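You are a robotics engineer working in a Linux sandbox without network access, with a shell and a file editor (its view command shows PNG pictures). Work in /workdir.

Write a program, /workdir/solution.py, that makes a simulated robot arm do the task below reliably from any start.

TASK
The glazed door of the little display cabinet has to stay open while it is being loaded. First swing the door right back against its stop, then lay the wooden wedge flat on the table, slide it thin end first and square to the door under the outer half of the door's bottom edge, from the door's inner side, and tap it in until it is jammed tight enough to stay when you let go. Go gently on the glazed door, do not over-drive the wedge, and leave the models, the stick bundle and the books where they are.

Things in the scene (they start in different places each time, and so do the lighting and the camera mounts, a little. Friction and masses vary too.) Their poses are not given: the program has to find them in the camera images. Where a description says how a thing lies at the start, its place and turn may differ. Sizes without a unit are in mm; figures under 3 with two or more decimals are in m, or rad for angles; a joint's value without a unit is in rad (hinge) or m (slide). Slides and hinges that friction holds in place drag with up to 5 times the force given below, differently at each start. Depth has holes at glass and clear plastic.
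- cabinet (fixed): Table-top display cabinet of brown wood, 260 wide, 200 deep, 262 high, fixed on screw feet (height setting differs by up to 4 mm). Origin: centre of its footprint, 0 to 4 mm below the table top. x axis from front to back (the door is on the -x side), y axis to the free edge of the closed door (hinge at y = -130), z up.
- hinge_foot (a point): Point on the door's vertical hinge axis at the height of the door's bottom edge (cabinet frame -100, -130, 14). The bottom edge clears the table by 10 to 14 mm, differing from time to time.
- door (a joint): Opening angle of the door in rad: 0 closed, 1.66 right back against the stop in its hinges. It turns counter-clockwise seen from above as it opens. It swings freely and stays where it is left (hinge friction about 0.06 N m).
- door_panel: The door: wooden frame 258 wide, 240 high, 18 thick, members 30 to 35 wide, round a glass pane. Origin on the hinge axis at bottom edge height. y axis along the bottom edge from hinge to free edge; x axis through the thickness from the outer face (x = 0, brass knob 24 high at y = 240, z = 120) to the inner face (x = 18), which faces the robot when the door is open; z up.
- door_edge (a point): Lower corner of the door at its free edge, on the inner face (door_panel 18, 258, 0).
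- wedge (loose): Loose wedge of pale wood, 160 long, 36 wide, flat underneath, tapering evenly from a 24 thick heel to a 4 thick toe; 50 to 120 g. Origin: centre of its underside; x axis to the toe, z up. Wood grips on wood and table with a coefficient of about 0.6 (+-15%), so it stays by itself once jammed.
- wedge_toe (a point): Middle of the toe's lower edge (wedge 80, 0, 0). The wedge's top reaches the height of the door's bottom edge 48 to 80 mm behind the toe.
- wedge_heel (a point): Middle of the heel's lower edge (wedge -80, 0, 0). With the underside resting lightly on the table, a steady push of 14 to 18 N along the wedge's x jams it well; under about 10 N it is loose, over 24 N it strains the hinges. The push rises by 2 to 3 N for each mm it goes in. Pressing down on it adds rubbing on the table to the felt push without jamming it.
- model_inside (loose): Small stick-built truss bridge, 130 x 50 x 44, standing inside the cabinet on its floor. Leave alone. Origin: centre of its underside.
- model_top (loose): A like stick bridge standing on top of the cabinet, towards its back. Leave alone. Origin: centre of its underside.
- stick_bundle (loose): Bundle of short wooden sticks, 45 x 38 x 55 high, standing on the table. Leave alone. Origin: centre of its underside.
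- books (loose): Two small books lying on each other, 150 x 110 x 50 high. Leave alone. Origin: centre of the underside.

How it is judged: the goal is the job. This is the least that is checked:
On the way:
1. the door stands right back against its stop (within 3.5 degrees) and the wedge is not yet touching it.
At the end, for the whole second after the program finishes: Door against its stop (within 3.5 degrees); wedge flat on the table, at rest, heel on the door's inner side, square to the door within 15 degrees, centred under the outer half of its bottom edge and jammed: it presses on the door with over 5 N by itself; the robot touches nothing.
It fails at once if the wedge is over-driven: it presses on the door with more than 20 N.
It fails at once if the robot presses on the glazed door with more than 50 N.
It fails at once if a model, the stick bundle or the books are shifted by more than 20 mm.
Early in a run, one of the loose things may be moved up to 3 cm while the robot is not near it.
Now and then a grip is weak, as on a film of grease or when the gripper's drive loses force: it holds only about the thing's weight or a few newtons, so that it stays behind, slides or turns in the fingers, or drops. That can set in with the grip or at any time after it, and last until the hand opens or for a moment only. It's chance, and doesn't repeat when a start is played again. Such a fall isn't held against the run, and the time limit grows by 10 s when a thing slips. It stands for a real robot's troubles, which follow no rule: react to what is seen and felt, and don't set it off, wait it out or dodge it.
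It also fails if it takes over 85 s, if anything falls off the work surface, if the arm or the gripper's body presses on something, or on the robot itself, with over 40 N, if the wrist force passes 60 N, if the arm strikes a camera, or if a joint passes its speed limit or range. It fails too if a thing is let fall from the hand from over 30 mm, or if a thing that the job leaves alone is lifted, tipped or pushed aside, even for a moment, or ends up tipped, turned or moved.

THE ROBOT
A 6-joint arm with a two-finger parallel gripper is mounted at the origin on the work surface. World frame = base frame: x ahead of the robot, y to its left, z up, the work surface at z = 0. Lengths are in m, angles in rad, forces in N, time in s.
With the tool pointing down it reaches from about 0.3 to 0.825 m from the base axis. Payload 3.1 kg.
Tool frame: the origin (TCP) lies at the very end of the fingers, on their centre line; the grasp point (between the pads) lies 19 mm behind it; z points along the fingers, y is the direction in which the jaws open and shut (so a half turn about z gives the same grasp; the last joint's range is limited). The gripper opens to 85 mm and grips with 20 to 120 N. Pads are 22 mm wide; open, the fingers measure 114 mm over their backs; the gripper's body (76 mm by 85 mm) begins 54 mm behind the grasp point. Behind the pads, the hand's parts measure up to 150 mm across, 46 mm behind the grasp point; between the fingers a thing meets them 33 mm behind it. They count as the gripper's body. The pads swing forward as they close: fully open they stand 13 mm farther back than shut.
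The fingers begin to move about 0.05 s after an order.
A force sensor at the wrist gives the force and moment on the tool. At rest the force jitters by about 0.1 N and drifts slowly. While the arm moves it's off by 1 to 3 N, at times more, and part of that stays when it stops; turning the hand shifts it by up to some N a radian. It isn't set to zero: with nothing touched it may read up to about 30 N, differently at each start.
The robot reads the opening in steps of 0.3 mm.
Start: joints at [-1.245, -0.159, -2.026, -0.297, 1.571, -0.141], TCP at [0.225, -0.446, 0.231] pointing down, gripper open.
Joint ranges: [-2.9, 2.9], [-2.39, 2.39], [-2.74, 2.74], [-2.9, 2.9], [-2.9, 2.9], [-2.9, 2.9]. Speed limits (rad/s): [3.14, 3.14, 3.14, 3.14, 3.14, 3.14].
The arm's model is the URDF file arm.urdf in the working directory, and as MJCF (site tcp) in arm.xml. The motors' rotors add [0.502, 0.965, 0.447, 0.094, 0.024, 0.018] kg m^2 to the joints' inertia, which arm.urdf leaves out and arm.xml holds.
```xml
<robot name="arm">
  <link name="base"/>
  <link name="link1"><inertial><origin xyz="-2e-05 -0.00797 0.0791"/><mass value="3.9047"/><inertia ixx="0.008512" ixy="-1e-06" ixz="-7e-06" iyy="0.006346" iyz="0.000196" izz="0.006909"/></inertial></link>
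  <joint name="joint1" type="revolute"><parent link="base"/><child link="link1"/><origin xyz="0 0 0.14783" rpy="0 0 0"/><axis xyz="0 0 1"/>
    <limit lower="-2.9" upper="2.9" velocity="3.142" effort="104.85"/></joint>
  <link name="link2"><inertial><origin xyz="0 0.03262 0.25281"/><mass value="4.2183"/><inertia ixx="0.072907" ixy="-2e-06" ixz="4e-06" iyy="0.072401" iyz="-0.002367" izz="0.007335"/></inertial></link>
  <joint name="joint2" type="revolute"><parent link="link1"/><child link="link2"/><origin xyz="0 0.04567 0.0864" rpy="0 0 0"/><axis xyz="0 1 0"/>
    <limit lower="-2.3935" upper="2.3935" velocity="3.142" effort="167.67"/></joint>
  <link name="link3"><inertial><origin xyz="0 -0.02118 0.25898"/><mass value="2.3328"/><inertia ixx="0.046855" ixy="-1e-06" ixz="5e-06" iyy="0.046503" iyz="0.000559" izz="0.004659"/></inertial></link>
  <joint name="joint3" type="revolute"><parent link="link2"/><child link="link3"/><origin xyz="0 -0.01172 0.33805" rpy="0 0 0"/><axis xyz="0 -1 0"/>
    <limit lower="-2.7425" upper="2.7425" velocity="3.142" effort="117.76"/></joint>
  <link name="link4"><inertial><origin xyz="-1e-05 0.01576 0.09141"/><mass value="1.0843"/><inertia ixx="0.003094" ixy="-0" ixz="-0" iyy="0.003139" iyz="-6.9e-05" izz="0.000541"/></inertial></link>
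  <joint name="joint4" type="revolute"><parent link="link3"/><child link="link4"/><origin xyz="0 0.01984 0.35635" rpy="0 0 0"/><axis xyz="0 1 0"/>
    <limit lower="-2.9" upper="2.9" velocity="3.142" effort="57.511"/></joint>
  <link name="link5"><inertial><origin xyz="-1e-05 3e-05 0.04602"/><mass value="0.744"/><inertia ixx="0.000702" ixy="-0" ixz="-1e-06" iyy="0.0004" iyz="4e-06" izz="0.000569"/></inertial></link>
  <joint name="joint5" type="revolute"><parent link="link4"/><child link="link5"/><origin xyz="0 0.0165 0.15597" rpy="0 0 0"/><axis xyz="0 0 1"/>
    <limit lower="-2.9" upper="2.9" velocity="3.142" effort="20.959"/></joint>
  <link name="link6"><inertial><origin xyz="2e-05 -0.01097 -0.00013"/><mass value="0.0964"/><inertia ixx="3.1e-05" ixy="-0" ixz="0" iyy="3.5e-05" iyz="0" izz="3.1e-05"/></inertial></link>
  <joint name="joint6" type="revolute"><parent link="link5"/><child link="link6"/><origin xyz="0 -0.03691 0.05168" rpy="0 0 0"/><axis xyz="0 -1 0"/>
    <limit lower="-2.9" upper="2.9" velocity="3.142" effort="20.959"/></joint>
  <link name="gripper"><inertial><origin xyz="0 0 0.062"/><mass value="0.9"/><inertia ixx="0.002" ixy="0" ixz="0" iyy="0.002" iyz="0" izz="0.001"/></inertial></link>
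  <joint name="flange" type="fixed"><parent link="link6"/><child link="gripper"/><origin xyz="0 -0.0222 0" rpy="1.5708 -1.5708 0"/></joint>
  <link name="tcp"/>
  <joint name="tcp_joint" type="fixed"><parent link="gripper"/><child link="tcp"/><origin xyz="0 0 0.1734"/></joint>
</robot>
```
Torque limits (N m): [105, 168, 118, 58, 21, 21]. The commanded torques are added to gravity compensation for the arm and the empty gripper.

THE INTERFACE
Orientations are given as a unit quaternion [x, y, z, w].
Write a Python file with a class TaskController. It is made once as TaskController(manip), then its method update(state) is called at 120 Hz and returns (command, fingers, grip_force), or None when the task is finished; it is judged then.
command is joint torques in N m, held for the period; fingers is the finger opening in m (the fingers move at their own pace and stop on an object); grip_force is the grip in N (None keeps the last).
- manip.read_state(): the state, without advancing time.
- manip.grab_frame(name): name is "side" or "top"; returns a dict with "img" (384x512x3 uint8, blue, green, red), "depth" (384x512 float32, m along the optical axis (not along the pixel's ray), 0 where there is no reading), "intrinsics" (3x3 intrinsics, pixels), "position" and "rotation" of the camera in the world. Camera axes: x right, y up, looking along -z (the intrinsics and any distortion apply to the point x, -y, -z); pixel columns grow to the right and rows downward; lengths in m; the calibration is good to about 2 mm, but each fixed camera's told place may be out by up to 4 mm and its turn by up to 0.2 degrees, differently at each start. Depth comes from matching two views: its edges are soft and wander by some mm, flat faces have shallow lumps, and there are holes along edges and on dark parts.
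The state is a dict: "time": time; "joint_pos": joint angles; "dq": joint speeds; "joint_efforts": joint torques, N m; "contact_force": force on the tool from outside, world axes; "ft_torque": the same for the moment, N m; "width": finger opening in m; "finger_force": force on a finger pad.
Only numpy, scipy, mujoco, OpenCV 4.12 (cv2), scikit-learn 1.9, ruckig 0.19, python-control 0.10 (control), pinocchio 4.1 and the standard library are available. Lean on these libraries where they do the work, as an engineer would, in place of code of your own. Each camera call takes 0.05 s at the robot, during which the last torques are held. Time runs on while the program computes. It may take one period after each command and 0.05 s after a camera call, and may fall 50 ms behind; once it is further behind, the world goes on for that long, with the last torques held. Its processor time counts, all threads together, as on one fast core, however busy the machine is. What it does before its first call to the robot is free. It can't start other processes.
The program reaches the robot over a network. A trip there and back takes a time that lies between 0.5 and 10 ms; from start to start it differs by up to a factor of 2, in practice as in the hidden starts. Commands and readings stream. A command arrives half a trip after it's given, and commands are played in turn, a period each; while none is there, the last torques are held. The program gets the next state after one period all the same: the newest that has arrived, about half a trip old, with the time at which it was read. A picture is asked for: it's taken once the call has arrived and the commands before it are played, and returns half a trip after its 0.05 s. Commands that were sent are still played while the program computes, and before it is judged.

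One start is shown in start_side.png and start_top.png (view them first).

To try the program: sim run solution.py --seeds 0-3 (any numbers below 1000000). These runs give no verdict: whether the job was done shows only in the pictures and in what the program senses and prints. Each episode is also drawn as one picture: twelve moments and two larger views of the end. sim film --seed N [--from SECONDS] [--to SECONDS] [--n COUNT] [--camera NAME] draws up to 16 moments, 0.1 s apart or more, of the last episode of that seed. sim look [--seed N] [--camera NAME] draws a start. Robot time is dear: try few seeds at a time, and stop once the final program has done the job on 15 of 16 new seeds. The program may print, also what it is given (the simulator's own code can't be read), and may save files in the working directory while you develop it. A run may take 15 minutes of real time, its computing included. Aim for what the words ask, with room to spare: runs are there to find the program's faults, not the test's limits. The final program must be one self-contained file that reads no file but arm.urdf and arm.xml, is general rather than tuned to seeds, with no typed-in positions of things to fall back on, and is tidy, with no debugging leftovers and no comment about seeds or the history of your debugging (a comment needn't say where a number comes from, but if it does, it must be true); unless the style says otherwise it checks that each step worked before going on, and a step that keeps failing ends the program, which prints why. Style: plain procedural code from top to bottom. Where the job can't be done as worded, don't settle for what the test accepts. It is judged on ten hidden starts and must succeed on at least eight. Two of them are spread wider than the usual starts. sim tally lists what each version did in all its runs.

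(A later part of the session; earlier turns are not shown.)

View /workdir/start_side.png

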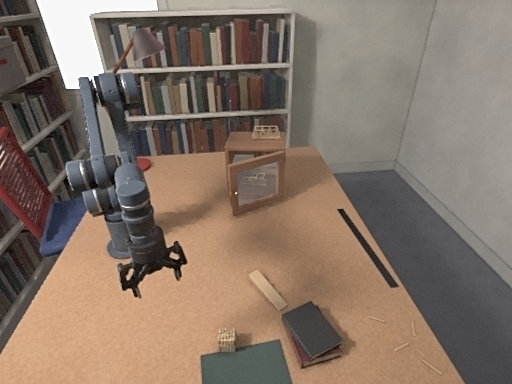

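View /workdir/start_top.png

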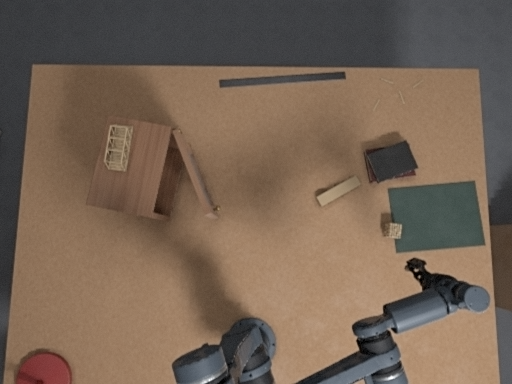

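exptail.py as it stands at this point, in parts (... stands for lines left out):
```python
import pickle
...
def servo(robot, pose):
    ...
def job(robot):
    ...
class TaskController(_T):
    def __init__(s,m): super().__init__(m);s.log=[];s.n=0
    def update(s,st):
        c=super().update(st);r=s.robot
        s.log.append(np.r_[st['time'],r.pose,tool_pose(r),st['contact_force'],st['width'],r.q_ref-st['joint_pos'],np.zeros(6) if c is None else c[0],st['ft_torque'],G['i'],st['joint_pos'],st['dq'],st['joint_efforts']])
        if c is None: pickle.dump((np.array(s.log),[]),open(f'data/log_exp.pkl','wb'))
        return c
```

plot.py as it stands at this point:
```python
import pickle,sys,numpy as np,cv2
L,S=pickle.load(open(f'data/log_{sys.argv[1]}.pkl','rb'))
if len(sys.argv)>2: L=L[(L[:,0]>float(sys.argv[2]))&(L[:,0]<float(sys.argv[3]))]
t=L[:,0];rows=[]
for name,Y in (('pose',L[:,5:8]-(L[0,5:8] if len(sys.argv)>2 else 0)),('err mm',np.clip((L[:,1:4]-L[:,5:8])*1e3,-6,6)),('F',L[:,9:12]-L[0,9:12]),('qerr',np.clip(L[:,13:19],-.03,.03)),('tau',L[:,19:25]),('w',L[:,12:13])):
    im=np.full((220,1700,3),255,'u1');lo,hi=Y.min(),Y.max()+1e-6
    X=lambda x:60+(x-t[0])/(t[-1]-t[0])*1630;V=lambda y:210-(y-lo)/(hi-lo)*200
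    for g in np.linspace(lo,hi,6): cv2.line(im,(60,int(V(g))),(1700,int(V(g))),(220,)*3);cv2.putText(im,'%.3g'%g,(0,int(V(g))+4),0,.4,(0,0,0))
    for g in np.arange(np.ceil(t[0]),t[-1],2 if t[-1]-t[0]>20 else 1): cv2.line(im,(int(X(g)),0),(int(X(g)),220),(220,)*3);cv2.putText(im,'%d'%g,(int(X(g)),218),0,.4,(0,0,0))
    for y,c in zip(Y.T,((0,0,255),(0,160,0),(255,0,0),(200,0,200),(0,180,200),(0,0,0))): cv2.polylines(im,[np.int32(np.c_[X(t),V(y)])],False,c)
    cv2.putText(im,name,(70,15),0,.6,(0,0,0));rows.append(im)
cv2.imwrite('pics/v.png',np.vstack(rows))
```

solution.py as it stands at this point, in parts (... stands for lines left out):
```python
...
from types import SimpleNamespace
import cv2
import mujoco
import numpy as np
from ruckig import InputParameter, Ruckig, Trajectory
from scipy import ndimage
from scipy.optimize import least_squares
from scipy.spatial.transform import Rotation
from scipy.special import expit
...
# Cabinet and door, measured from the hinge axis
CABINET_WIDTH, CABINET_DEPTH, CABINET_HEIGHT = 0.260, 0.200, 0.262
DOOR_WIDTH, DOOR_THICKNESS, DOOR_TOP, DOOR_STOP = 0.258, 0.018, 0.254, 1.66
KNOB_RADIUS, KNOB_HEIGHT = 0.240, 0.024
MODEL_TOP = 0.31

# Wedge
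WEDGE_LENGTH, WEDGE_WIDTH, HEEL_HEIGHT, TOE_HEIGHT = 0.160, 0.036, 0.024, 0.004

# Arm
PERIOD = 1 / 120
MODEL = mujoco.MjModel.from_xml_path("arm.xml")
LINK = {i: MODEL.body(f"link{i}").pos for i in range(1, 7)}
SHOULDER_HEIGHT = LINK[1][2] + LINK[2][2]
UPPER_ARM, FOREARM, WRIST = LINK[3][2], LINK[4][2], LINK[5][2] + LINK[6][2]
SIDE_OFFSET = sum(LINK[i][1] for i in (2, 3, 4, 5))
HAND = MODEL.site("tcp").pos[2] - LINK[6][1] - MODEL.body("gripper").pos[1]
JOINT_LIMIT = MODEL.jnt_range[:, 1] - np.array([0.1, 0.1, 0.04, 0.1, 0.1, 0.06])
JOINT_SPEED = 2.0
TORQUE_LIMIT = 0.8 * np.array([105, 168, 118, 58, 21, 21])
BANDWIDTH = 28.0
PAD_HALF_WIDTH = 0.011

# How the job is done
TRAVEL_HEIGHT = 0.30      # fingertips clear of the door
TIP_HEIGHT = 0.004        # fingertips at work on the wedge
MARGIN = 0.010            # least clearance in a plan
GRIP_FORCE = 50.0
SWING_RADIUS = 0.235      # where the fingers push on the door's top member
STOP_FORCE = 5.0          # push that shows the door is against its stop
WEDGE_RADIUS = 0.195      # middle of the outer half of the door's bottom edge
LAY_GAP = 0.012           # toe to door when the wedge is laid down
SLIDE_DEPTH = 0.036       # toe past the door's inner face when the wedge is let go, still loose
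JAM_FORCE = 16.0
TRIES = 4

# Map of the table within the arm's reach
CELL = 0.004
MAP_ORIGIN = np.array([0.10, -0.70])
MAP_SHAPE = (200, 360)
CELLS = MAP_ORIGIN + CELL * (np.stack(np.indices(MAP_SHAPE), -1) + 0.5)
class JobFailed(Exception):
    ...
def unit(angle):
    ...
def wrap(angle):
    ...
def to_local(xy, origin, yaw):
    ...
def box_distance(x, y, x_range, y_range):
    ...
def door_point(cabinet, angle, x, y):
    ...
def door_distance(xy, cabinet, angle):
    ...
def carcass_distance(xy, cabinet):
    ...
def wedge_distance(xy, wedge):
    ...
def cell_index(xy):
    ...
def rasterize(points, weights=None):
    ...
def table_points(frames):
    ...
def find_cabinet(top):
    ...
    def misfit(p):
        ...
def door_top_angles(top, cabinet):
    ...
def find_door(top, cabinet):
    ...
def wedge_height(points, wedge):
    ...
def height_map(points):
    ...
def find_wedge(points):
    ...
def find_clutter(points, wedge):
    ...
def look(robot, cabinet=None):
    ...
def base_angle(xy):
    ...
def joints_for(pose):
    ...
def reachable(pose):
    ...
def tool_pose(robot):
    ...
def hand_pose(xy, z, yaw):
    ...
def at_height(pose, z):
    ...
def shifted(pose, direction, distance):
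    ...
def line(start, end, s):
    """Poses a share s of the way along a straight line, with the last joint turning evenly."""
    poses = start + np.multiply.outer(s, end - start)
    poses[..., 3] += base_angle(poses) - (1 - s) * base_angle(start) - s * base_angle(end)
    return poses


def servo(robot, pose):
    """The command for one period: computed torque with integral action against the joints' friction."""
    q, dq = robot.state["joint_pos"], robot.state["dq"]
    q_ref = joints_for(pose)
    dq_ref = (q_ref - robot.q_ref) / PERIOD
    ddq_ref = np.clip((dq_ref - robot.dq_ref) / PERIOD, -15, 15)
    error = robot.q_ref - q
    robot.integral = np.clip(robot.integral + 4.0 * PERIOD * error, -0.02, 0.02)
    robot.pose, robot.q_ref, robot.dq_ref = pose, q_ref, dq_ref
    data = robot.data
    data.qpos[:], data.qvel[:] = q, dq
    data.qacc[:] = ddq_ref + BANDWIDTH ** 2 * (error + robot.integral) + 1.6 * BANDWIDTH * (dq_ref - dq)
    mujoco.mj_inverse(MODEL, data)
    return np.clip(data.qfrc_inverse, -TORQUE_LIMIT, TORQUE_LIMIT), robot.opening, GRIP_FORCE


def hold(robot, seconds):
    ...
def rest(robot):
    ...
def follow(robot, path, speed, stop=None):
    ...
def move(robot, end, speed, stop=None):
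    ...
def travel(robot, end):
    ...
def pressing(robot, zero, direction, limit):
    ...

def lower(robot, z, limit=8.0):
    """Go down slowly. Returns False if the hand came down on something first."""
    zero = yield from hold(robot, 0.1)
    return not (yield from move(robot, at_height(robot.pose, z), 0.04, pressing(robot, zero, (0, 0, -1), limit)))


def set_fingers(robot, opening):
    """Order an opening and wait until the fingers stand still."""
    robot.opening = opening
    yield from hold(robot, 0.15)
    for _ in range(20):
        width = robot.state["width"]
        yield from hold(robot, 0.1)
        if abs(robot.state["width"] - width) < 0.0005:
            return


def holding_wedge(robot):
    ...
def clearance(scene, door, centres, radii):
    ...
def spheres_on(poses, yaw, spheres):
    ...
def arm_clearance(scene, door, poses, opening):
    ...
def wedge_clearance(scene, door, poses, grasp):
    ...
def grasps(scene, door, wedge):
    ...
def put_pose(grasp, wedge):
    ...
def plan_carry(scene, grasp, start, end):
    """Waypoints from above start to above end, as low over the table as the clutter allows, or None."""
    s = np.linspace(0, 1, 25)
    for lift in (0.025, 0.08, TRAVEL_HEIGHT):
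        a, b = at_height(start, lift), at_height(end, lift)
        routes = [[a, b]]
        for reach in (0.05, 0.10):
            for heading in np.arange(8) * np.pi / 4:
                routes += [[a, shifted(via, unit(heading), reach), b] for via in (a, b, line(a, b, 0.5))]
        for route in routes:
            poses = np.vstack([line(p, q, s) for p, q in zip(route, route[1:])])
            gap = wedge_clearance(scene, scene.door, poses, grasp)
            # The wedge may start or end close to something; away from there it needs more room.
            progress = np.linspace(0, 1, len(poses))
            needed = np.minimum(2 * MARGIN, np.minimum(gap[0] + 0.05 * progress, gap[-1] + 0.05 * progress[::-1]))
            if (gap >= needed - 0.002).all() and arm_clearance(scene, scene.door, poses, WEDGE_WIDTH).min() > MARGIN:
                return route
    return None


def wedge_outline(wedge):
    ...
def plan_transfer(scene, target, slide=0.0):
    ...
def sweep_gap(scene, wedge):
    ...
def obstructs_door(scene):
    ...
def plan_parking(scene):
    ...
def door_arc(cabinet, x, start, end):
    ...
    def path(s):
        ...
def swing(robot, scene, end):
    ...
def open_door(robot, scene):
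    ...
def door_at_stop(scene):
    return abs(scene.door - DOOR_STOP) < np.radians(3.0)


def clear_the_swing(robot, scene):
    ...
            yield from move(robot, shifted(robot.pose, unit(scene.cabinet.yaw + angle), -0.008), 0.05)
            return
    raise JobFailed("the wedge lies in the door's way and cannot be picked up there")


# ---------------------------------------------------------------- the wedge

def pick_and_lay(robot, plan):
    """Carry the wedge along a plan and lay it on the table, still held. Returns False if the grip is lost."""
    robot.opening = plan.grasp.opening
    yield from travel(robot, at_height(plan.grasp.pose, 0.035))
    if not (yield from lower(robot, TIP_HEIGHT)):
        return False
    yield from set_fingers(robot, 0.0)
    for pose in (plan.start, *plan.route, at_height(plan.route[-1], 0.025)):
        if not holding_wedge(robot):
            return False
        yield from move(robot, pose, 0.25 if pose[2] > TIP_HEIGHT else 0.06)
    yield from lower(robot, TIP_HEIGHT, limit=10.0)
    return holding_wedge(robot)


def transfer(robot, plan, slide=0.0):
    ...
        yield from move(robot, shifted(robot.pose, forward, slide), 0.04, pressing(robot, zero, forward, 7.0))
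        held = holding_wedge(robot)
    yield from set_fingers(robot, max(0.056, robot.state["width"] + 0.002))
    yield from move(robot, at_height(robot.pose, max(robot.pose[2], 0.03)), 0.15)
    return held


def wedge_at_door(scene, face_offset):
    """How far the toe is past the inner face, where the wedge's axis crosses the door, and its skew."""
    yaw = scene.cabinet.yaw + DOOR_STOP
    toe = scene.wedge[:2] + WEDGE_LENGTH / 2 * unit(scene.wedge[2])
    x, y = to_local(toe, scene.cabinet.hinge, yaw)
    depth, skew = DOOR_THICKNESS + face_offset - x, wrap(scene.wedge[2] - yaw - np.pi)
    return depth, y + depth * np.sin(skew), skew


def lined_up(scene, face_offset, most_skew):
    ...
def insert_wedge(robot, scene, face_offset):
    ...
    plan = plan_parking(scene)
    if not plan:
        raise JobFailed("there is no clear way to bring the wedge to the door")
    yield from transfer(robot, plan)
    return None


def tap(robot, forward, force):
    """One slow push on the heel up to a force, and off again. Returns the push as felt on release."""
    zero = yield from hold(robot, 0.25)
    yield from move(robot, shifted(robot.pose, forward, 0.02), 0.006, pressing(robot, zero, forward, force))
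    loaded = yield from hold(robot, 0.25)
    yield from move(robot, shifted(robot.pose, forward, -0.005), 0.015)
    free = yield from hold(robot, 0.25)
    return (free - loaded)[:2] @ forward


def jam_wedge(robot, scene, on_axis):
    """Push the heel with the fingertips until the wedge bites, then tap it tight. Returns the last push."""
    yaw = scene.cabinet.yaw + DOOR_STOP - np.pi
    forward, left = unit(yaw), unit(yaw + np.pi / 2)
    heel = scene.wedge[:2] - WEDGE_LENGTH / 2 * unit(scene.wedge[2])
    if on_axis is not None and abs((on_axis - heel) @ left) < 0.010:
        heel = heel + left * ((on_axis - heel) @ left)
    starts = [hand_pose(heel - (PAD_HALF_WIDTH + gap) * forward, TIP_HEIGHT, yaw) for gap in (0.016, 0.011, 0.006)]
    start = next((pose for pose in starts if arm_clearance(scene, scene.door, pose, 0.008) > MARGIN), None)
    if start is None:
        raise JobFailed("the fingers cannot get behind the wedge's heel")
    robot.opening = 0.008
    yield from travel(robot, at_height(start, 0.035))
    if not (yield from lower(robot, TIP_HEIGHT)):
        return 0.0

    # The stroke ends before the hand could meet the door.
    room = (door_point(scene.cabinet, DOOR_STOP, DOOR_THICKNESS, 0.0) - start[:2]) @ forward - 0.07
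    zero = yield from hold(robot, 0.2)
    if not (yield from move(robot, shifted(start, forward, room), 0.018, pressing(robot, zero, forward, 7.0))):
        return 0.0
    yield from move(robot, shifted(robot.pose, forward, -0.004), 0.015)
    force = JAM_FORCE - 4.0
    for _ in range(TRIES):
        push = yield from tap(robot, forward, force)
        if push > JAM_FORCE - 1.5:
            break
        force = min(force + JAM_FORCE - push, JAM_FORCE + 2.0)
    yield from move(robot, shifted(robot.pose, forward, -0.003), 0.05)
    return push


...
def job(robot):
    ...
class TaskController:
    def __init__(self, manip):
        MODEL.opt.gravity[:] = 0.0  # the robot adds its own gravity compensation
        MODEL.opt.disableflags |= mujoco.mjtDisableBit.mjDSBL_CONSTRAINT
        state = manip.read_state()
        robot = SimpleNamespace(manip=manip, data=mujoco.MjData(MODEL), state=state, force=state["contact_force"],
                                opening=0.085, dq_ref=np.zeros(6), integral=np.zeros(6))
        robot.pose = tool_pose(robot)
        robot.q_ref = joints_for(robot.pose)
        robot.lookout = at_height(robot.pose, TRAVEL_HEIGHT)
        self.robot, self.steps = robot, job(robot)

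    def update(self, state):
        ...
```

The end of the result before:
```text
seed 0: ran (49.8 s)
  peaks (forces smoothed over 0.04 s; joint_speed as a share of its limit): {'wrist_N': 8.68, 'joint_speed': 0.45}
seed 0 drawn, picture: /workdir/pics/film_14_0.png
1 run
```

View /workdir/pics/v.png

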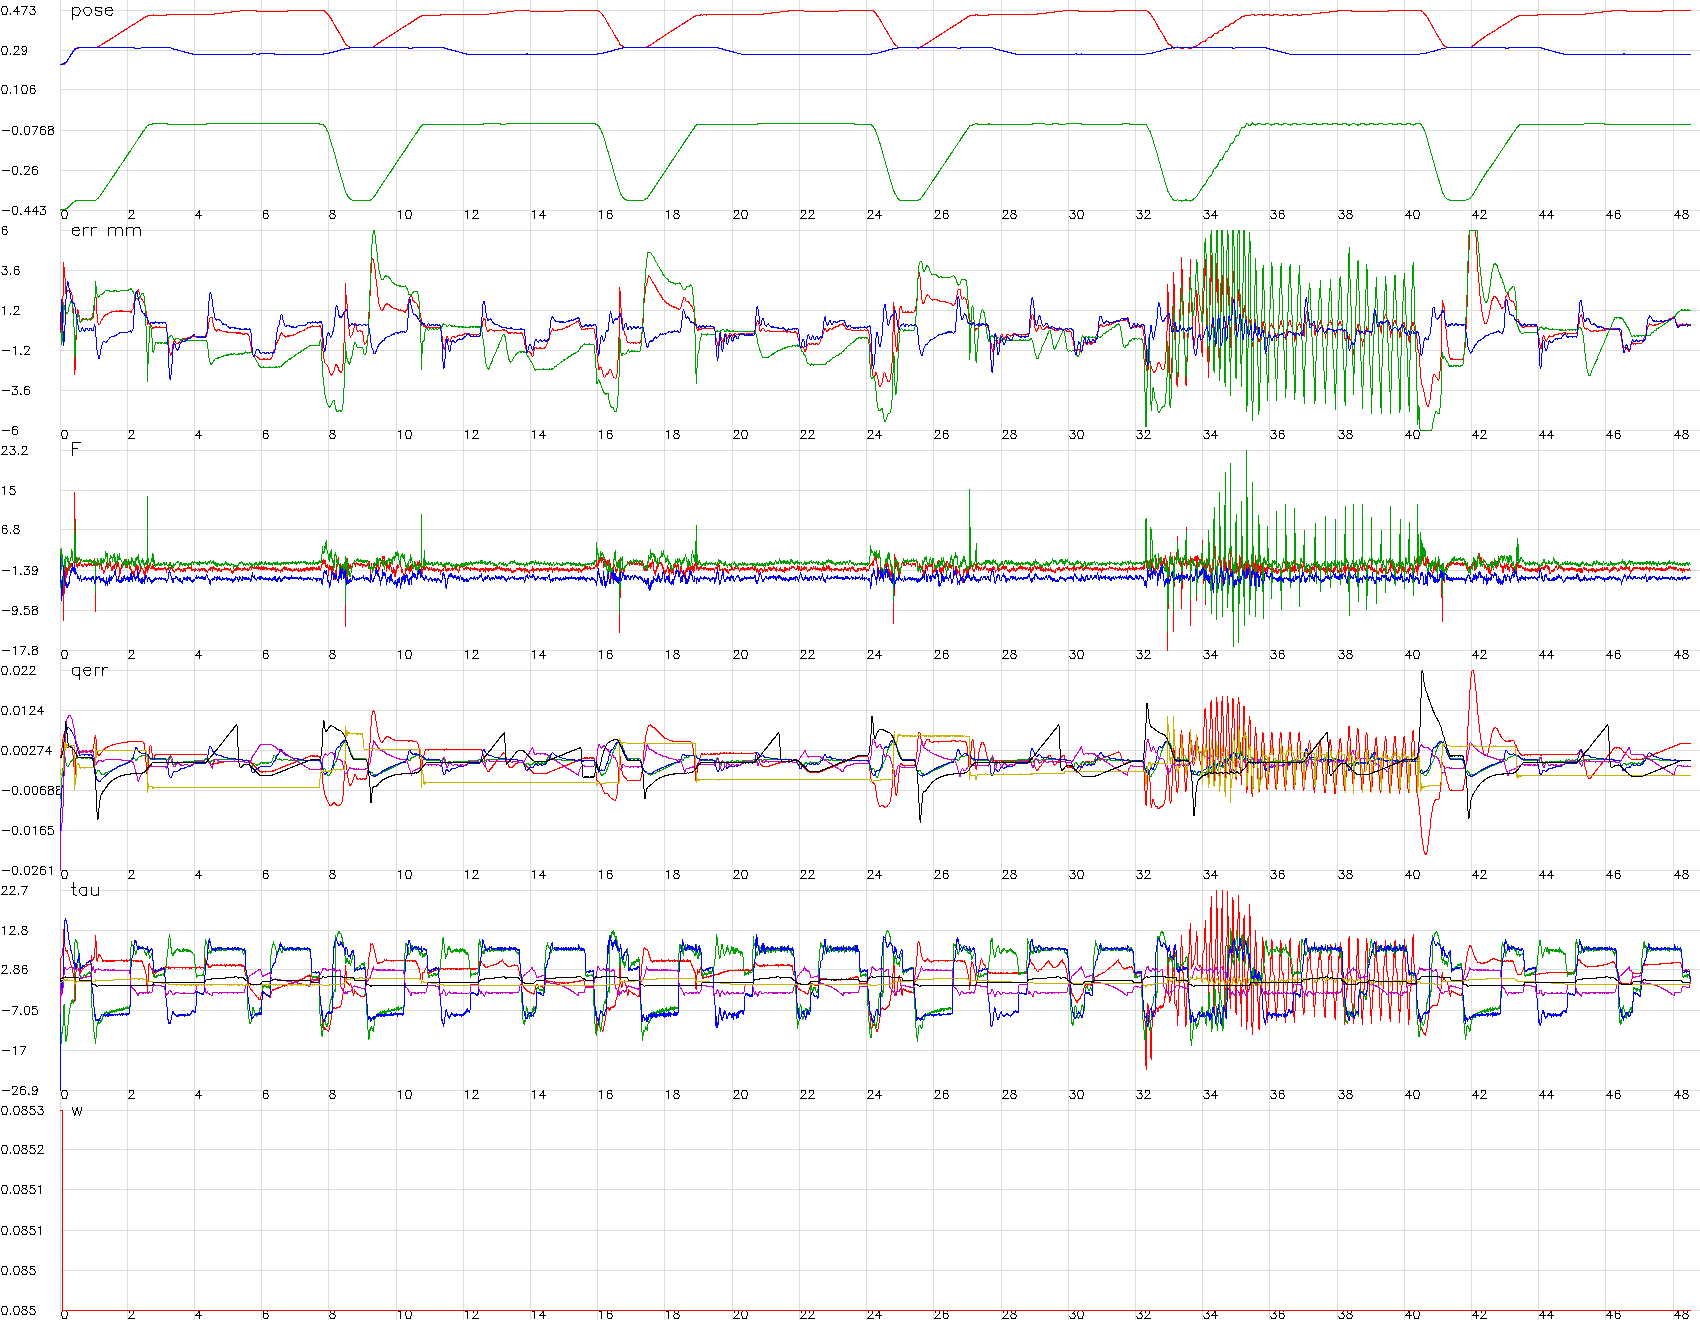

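```bash
cd /workdir; cat > t3.py <<'E'
import pickle,numpy as np,cv2
L,_=pickle.load(open('data/log_exp.pkl','rb'));t=L[:,0];q=L[:,29:35];dq=L[:,35:41]
rows=[]
def pl(t,Y,name):
    im=np.full((220,1500,3),255,'u1');lo,hi=Y.min(),Y.max()
    for y,c in zip(Y.T,((0,0,255),(0,160,0),(255,0,0),(200,0,200),(0,180,200),(0,0,0))): cv2.polylines(im,[np.int32(np.c_[(t-t[0])/(t[-1]-t[0])*1500,210-(y-lo)/(hi-lo)*200])],False,c)
    cv2.putText(im,f'{name} {lo:.4f} {hi:.4f}',(70,15),0,.6,(0,0,0));rows.append(im)
m=(t>36)&(t<37.5)
for j in (0,4):
  pl(t[m],np.c_[dq[m,j],np.gradient(q[:,j],1/120)[m]],f'dq{j+1} red, diff green')
m=(t>8)&(t<16)
D=np.cumsum((dq[1:]+dq[:-1])/240,0)-(q[1:]-q[0]);D=D[m[1:]]-D[m[1:]][0]
pl(t[m],D,'int dq - q')
m=(t>11)&(t<16)
pl(t[m],L[m,9:12]-L[m,9:12][0],'F');pl(t[m],L[m,13:19],'qerr');pl(t[m],L[m,19:25],'tau')
cv2.imwrite('pics/v.png',np.vstack(rows))
E
python3 t3.py
```

View /workdir/pics/v.png

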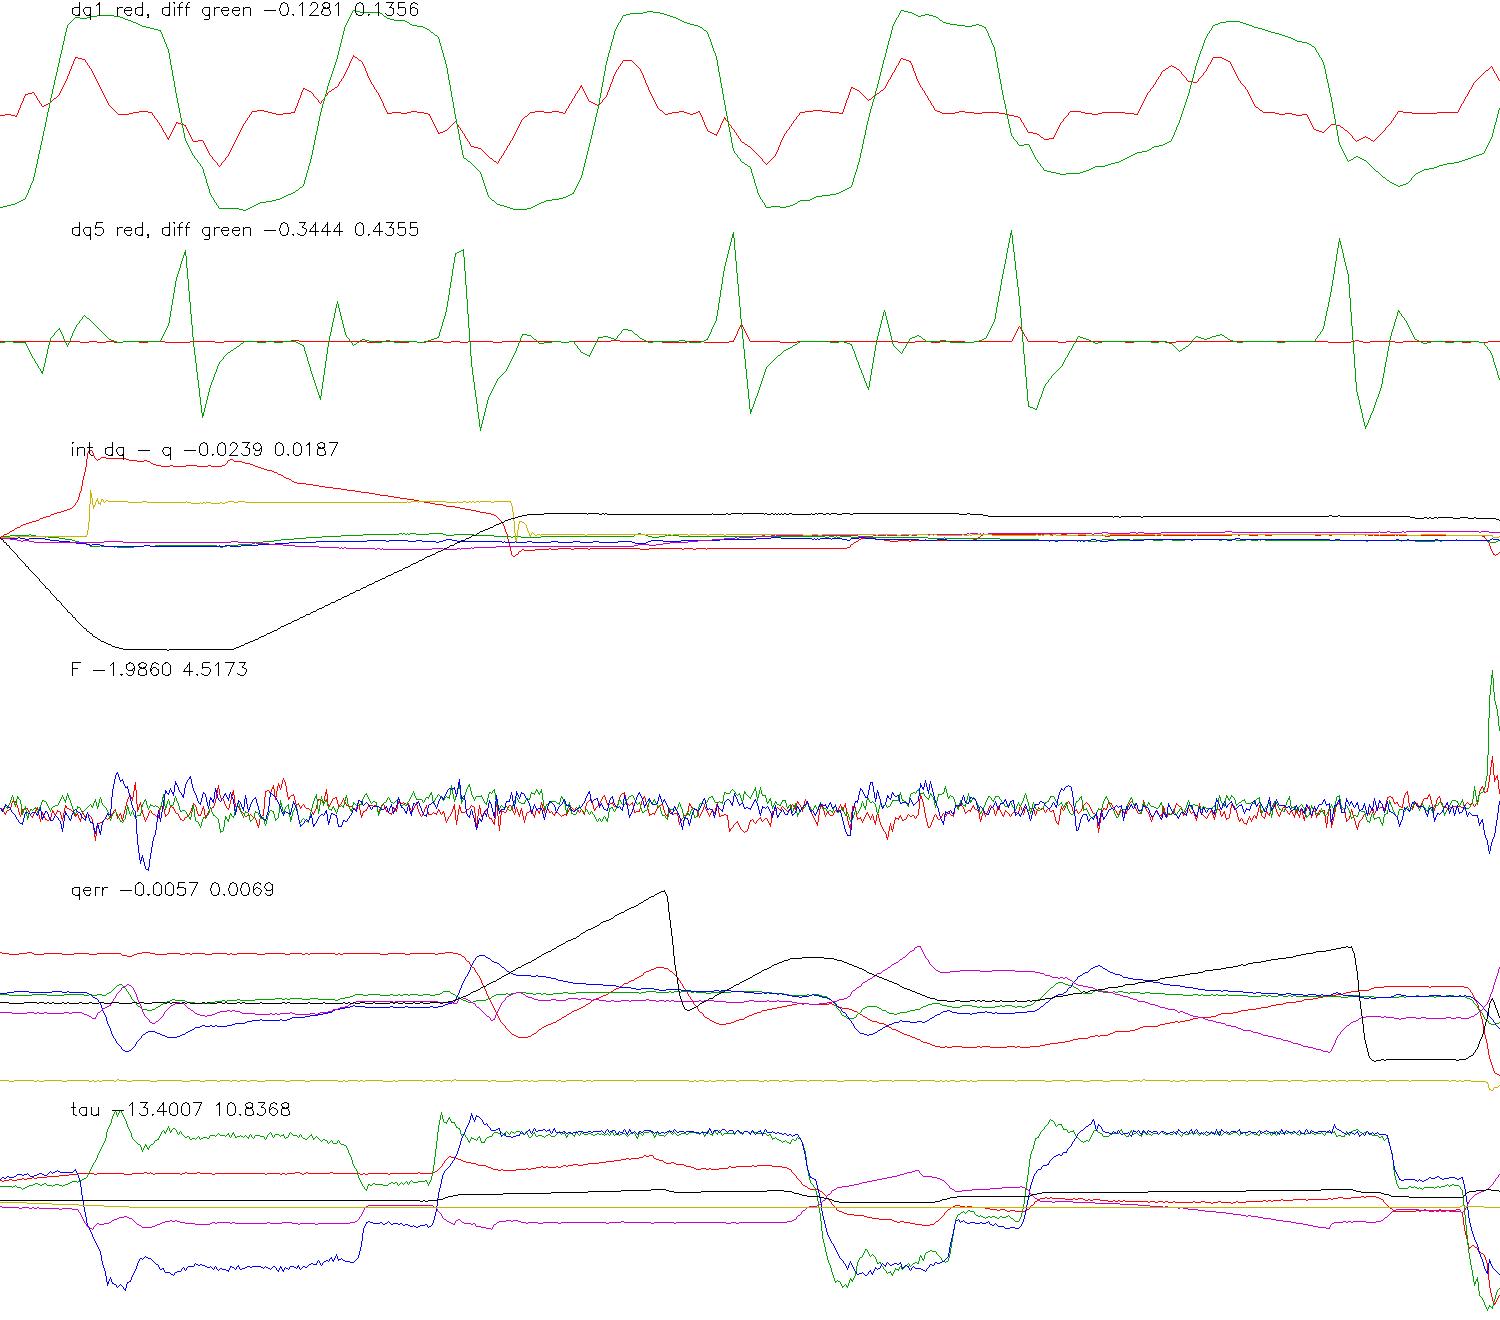

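```bash
cd /workdir; python3 - <<'E'
s=open('solution.py').read()
def rep(a,b):
    global s
    assert s.count(a)==1,a
    s=s.replace(a,b)
def between(a,b,new):
    global s
    i=s.index(a);j=s.index(b,i);s=s[:i]+new+s[j:]
rep("BANDWIDTH = 28.0\n","""STIFFNESS = np.array([450.0, 3000.0, 2200.0, 450.0, 60.0, 40.0])  # joint 1 is soft: its gear has play
DAMPING = np.array([45.0, 100.0, 70.0, 12.0, 1.8, 1.0])
DRY_FRICTION = np.array([3.3, 5.3, 5.0, 1.7, 0.8, 0.9])
LOAD_FRICTION = 0.18      # further friction per N m of gravity load
VISCOUS_FRICTION = np.array([2.0, 1.9, 0.6, 0.8, 0.2, 0.3])
""")
rep("HEEL_HEIGHT, TOE_HEIGHT = 0.160, 0.036, 0.024, 0.004\n","HEEL_HEIGHT, TOE_HEIGHT = 0.160, 0.036, 0.024, 0.004\nWOOD_FRICTION = 0.6\n")
rep("TIP_HEIGHT = 0.004        # fingertips at work on the wedge\n","TIP_HEIGHT = 0.004        # fingertips gripping the wedge\nPUSH_HEIGHT = 0.007       # fingertips pushing its heel\n")
between("def servo(","def hold(",'''def model_torque(robot, q, dq, ddq):
    robot.data.qpos[:], robot.data.qvel[:], robot.data.qacc[:] = q, dq, ddq
    mujoco.mj_inverse(MODEL, robot.data)
    return robot.data.qfrc_inverse.copy()


def servo(robot, pose):
    """The command for one period: PID on the joints, with inertia and friction fed forward."""
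    q, dq = robot.state["joint_pos"], robot.state["dq"]
    q_ref = joints_for(pose)
    dq_ref = (q_ref - robot.q_ref) / PERIOD
    ddq_ref = np.clip((dq_ref - robot.dq_ref) / PERIOD, -15, 15)
    spring = STIFFNESS * (robot.q_ref - q)
    robot.pose, robot.q_ref, robot.dq_ref = pose, q_ref, dq_ref
    gravity = model_torque(robot, q, 0.0, 0.0)
    friction = DRY_FRICTION + LOAD_FRICTION * np.abs(gravity)
    robot.integral = np.clip(robot.integral + 3.0 * PERIOD * spring, -friction, friction)
    torque = (model_torque(robot, q, dq_ref, ddq_ref) - gravity
              + 0.85 * friction * np.tanh(dq_ref / 0.004) + VISCOUS_FRICTION * dq_ref
              + spring + robot.integral + DAMPING * (dq_ref - dq))
    return np.clip(torque, -TORQUE_LIMIT, TORQUE_LIMIT), robot.opening, GRIP_FORCE


''')
rep("def set_fingers(",'''def shove(robot, forward, distance, speed, limit, zero, down=0.0):
    """Push along the table until a distance is covered or the push passes a limit; returns the last push.

    The height gives way so that the hand presses down with a set force. The rubbing on the table that
    pressing down causes is not counted as push.
    """
    push, start = 0.0, robot.pose
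    for step in range(round(distance / speed / PERIOD)):
        force = robot.force - zero
        push = -force[:2] @ forward - WOOD_FRICTION * force[2]
        if push > limit:
            break
        rise = np.clip(0.0008 * (force[2] - down), -0.004, 0.004) * PERIOD
        z = np.clip(robot.pose[2] + rise, start[2] - 0.002, start[2] + 0.004)
        yield servo(robot, at_height(shifted(start, forward, (step + 1) * speed * PERIOD), z))
    return push


def set_fingers(''')
between("def pick_and_lay(","def wedge_at_door(",'''def pick_and_carry(robot, plan):
    """Grip the wedge and carry it to just above its new place. Returns False if the grip fails."""
    robot.opening = plan.grasp.opening
    yield from travel(robot, at_height(plan.grasp.pose, 0.035))
    if not (yield from lower(robot, TIP_HEIGHT)):
        return False
    yield from set_fingers(robot, 0.0)
    for pose in (plan.start, *plan.route, at_height(plan.route[-1], CARRY_HEIGHT)):
        if not holding_wedge(robot):
            return False
        yield from move(robot, pose, 0.25 if pose[2] > TIP_HEIGHT else 0.06)
        yield from hold(robot, 0.1)
    return holding_wedge(robot)


def transfer(robot, plan, slide=0.0):
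    """Lay the wedge down as planned, slide it on, toe first, and let go. Returns whether the grip held."""
    held = yield from pick_and_carry(robot, plan)
    if held:
        zero = yield from hold(robot, 0.2)
        yield from lower(robot, TIP_HEIGHT, limit=10.0)
        yield from shove(robot, unit(robot.pose[3] + plan.grasp.turn), slide, 0.025, 6.0, zero, down=1.5)
        held = holding_wedge(robot)
    yield from set_fingers(robot, max(0.056, robot.state["width"] + 0.002))
    yield from move(robot, at_height(robot.pose, max(robot.pose[2], 0.03)), 0.15)
    return held


''')
rep("for lift in (0.025, 0.08,","for lift in (CARRY_HEIGHT, 0.08,")
rep("TIP_HEIGHT = 0.004 ","CARRY_HEIGHT = 0.028      # fingertips carrying the wedge over a clear table\nTIP_HEIGHT = 0.004 ")
between("def tap(","def jam_wedge(",'''def tap(robot, forward, force):
    """One short push on the heel up to a force, and off again. Returns the push, checked for sensor drift."""
    zero = yield from hold(robot, 0.3)
    push = yield from shove(robot, forward, 0.02, 0.004, force, zero)
    yield from hold(robot, 0.1)
    yield from move(robot, at_height(shifted(robot.pose, forward, -0.004), PUSH_HEIGHT), 0.015)
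    drift = (yield from hold(robot, 0.3)) - zero
    return push + drift[:2] @ forward + WOOD_FRICTION * drift[2]


''')
rep("* forward, TIP_HEIGHT, yaw) for gap","* forward, PUSH_HEIGHT, yaw) for gap")
between("    if not (yield from lower(robot, TIP_HEIGHT)):\n        return 0.0","    yield from move(robot, shifted(robot.pose, forward, -0.003), 0.05)\n    return push",'''    if not (yield from lower(robot, PUSH_HEIGHT)):
        return 0.0

    # The stroke ends before the hand could meet the door.
    room = (door_point(scene.cabinet, DOOR_STOP, DOOR_THICKNESS, 0.0) - start[:2]) @ forward - 0.07
    zero = yield from hold(robot, 0.2)
    push = yield from shove(robot, forward, room, 0.015, BITE_FORCE, zero)
    yield from move(robot, at_height(shifted(robot.pose, forward, -0.004), PUSH_HEIGHT), 0.015)
    if push < BITE_FORCE:
        return push
    yield from tap(robot, forward, (BITE_FORCE + JAM_FORCE) / 2)
    for _ in range(TRIES):
        push = yield from tap(robot, forward, JAM_FORCE)
        if push > JAM_FORCE - 1.5:
            break
''')
rep("JAM_FORCE = 16.0\n","BITE_FORCE = 6.0          # push that shows the wedge has met the door\nJAM_FORCE = 16.0\n")
rep("np.radians(3.0)","np.radians(3.5)")
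rep("        MODEL.opt.gravity[:] = 0.0  # the robot adds its own gravity compensation\n        MODEL.opt.disableflags |= mujoco.mjtDisableBit.mjDSBL_CONSTRAINT\n","")
rep('from_xml_path("arm.xml")\n','from_xml_path("arm.xml")\nMODEL.opt.disableflags |= mujoco.mjtDisableBit.mjDSBL_CONSTRAINT\n')
open('solution.py','w').write(s)
E
cat solution.py devtail.py > dev.py; sim run dev.py --seeds 9-9
```

```text
seed 9: ran (70.36 s, 0.33 s of it while the program computed)
  peaks (forces smoothed over 0.04 s; joint_speed as a share of its limit): {'wrist_N': 23.03, 'joint_speed': 0.63}
  printed:
      0.0-  1.2 look hinge [0.5881 0.1391] yaw 1.669 door 0.831 wedge [ 0.5171 -0.0878 -2.0387] rel [-0.1427  0.3863 -2.2258] 
      1.2-  6.0 swing True 
      6.4-  8.8 look hinge [0.5881 0.1391] yaw 1.669 door 0.420 wedge [ 0.5346 -0.0816 -2.0519] rel [-0.1252  0.3679 -2.239 ] 
      8.8- 12.9 swing True 
     13.3- 15.8 look hinge [0.5881 0.1391] yaw 1.669 door 0.272 wedge [ 0.5352 -0.0816 -2.0445] rel [-0.1241  0.3681 -2.2316] 
     15.8- 24.6 transfer True off -0.008 open 0.068 n 2 z 0.028 
     24.6- 27.2 look hinge [0.5881 0.1391] yaw 1.669 door 0.266 wedge [ 0.5558 -0.2174  0.1961] rel [-0.      0.3435  0.009 ] 
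     27.2- 34.2 swing True 
     27.2- 36.8 open_door 0.0005649391458472514 
     36.8- 39.3 look hinge [0.5881 0.1391] yaw 1.669 door 1.648 wedge [ 0.5557 -0.2171  0.195 ] rel [-0.      0.3433  0.008 ] 
     39.3- 49.1 transfer True off -0.035 open 0.068 n 3 z 0.028 
     49.1- 52.0 look hinge [0.5881 0.1391] yaw 1.669 door 1.648 wedge [ 0.5643 -0.0638  0.1848] rel [ 0.0369  0.195  -0.0023] 
     59.0- 61.4 tap 11.215177176599209 [ 0.5045 -0.0753  0.0075  0.1888]
     61.4- 63.8 tap 14.075538571518196 [ 0.5058 -0.0753  0.0075  0.1825]
     63.8- 65.9 tap 14.79258769590123 [ 0.5059 -0.0749  0.0078  0.1973]
     52.0- 66.2 jam_wedge 14.79258769590123 
     66.2- 69.1 look hinge [0.5881 0.1391] yaw 1.669 door 1.648 wedge [ 0.598  -0.0574  0.1818] rel [ 0.0712  0.195  -0.0053] 
    Done: the door is at its stop and the wedge is jammed with a push of 14.8 N.
    log 588_139
seed 9 drawn, picture: /workdir/pics/film_15_9.png
1 run
```

```bash
cd /workdir; python3 plot.py 588_139; cp pics/v.png pics/v2.png; python3 plot.py 588_139 55 66.5
```

View /workdir/pics/film_15_9.png

View /workdir/pics/v2.png

View /workdir/pics/v.png

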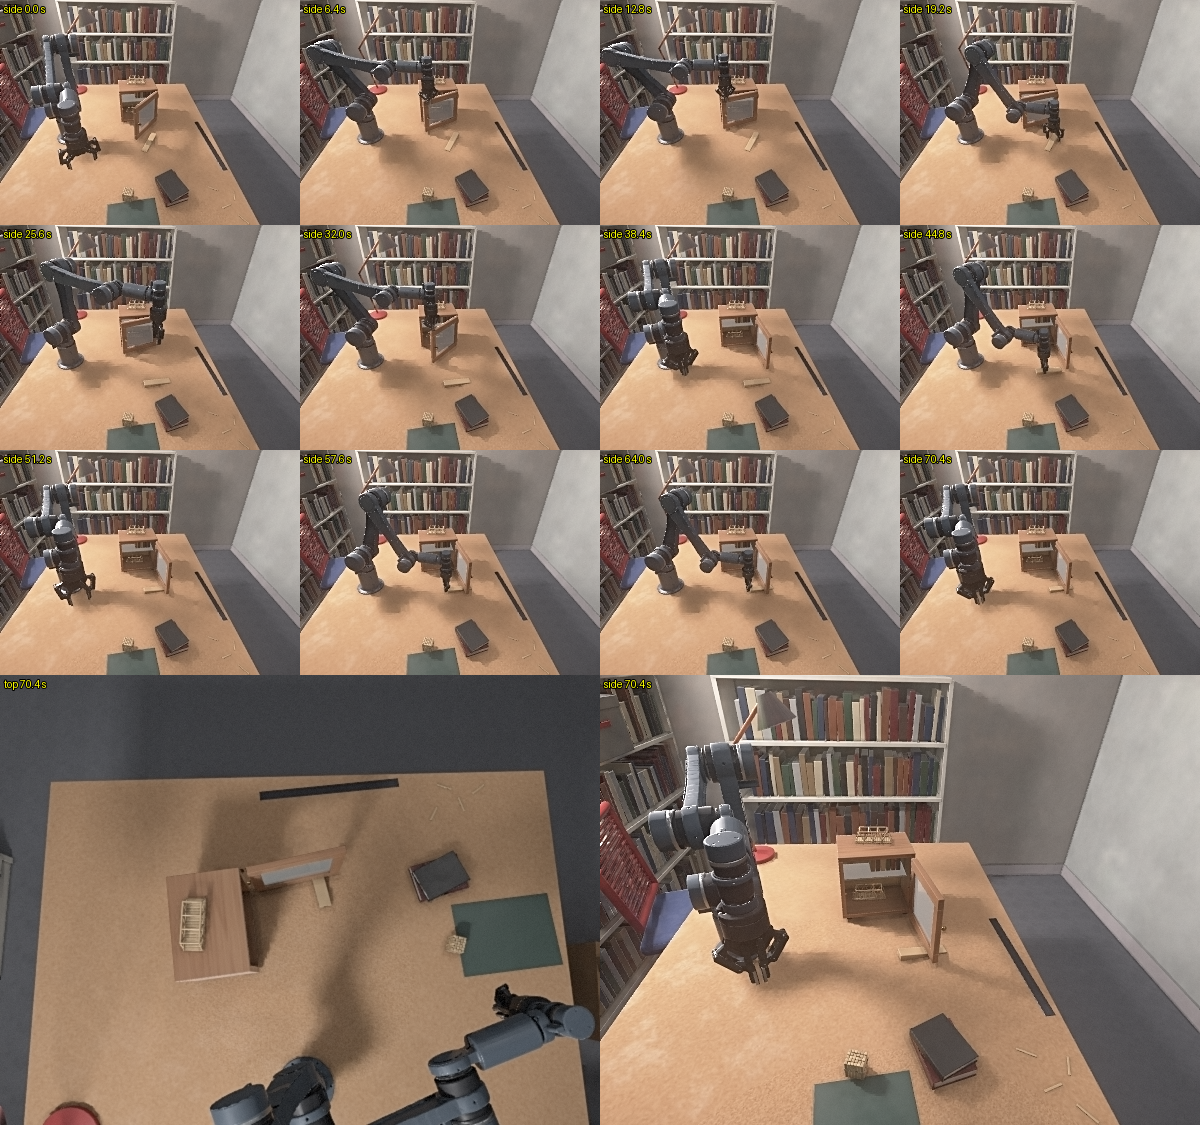

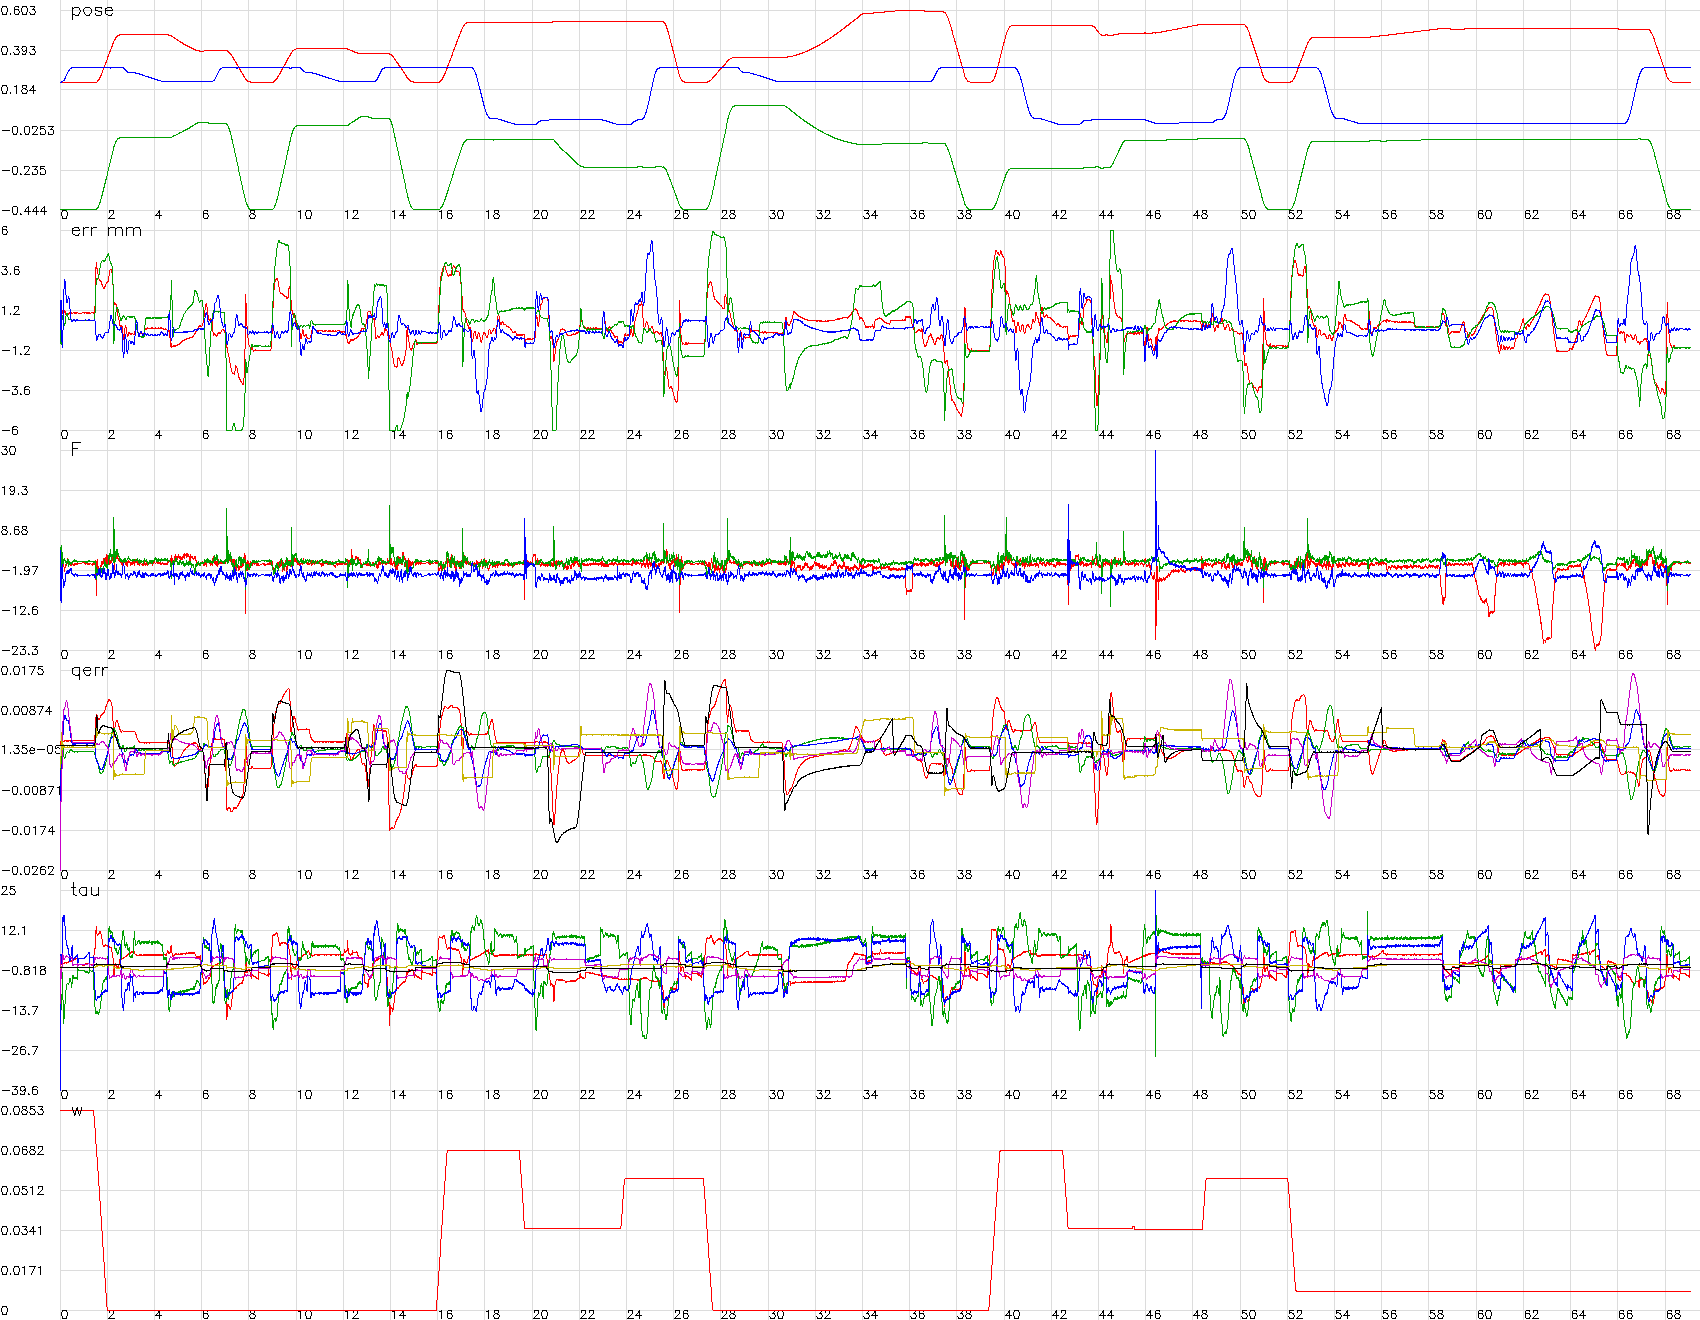

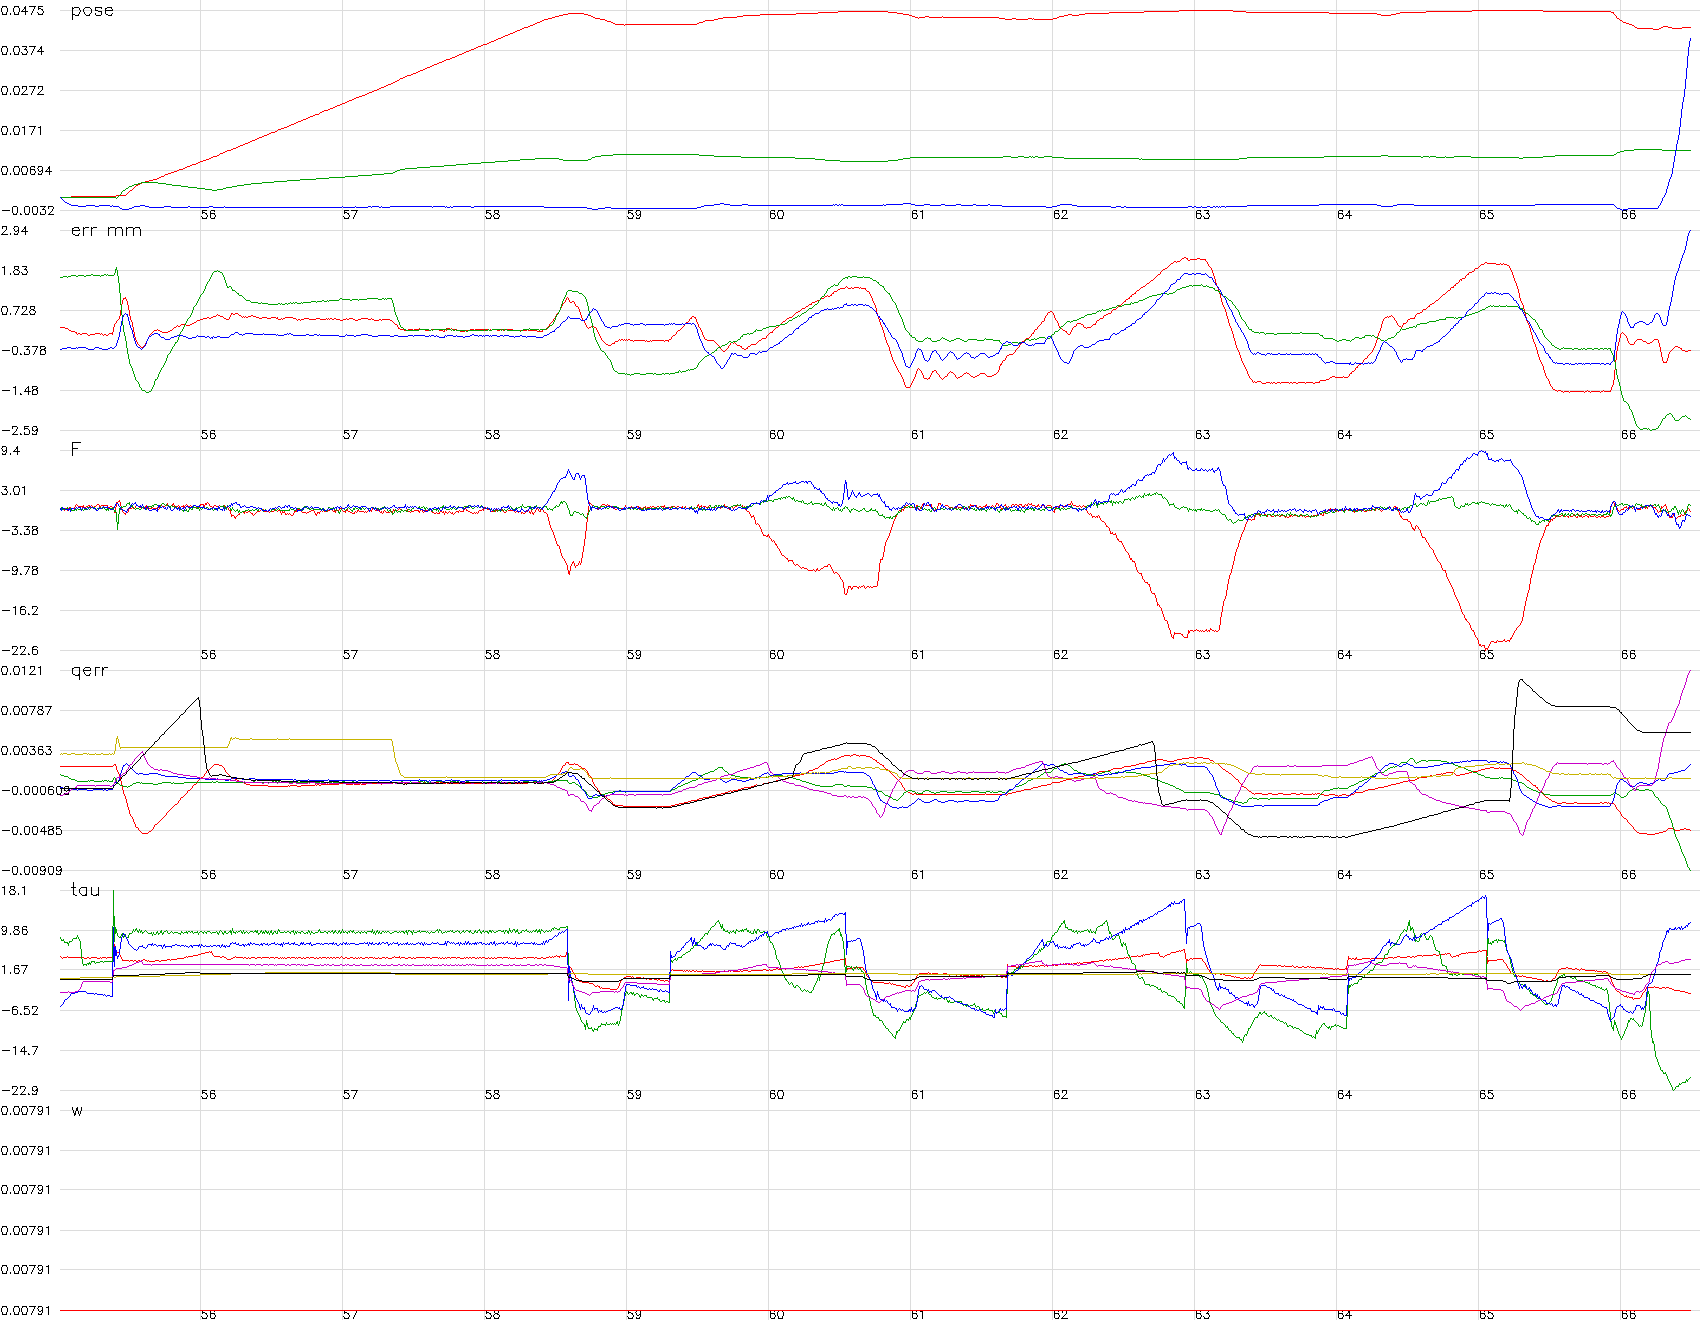

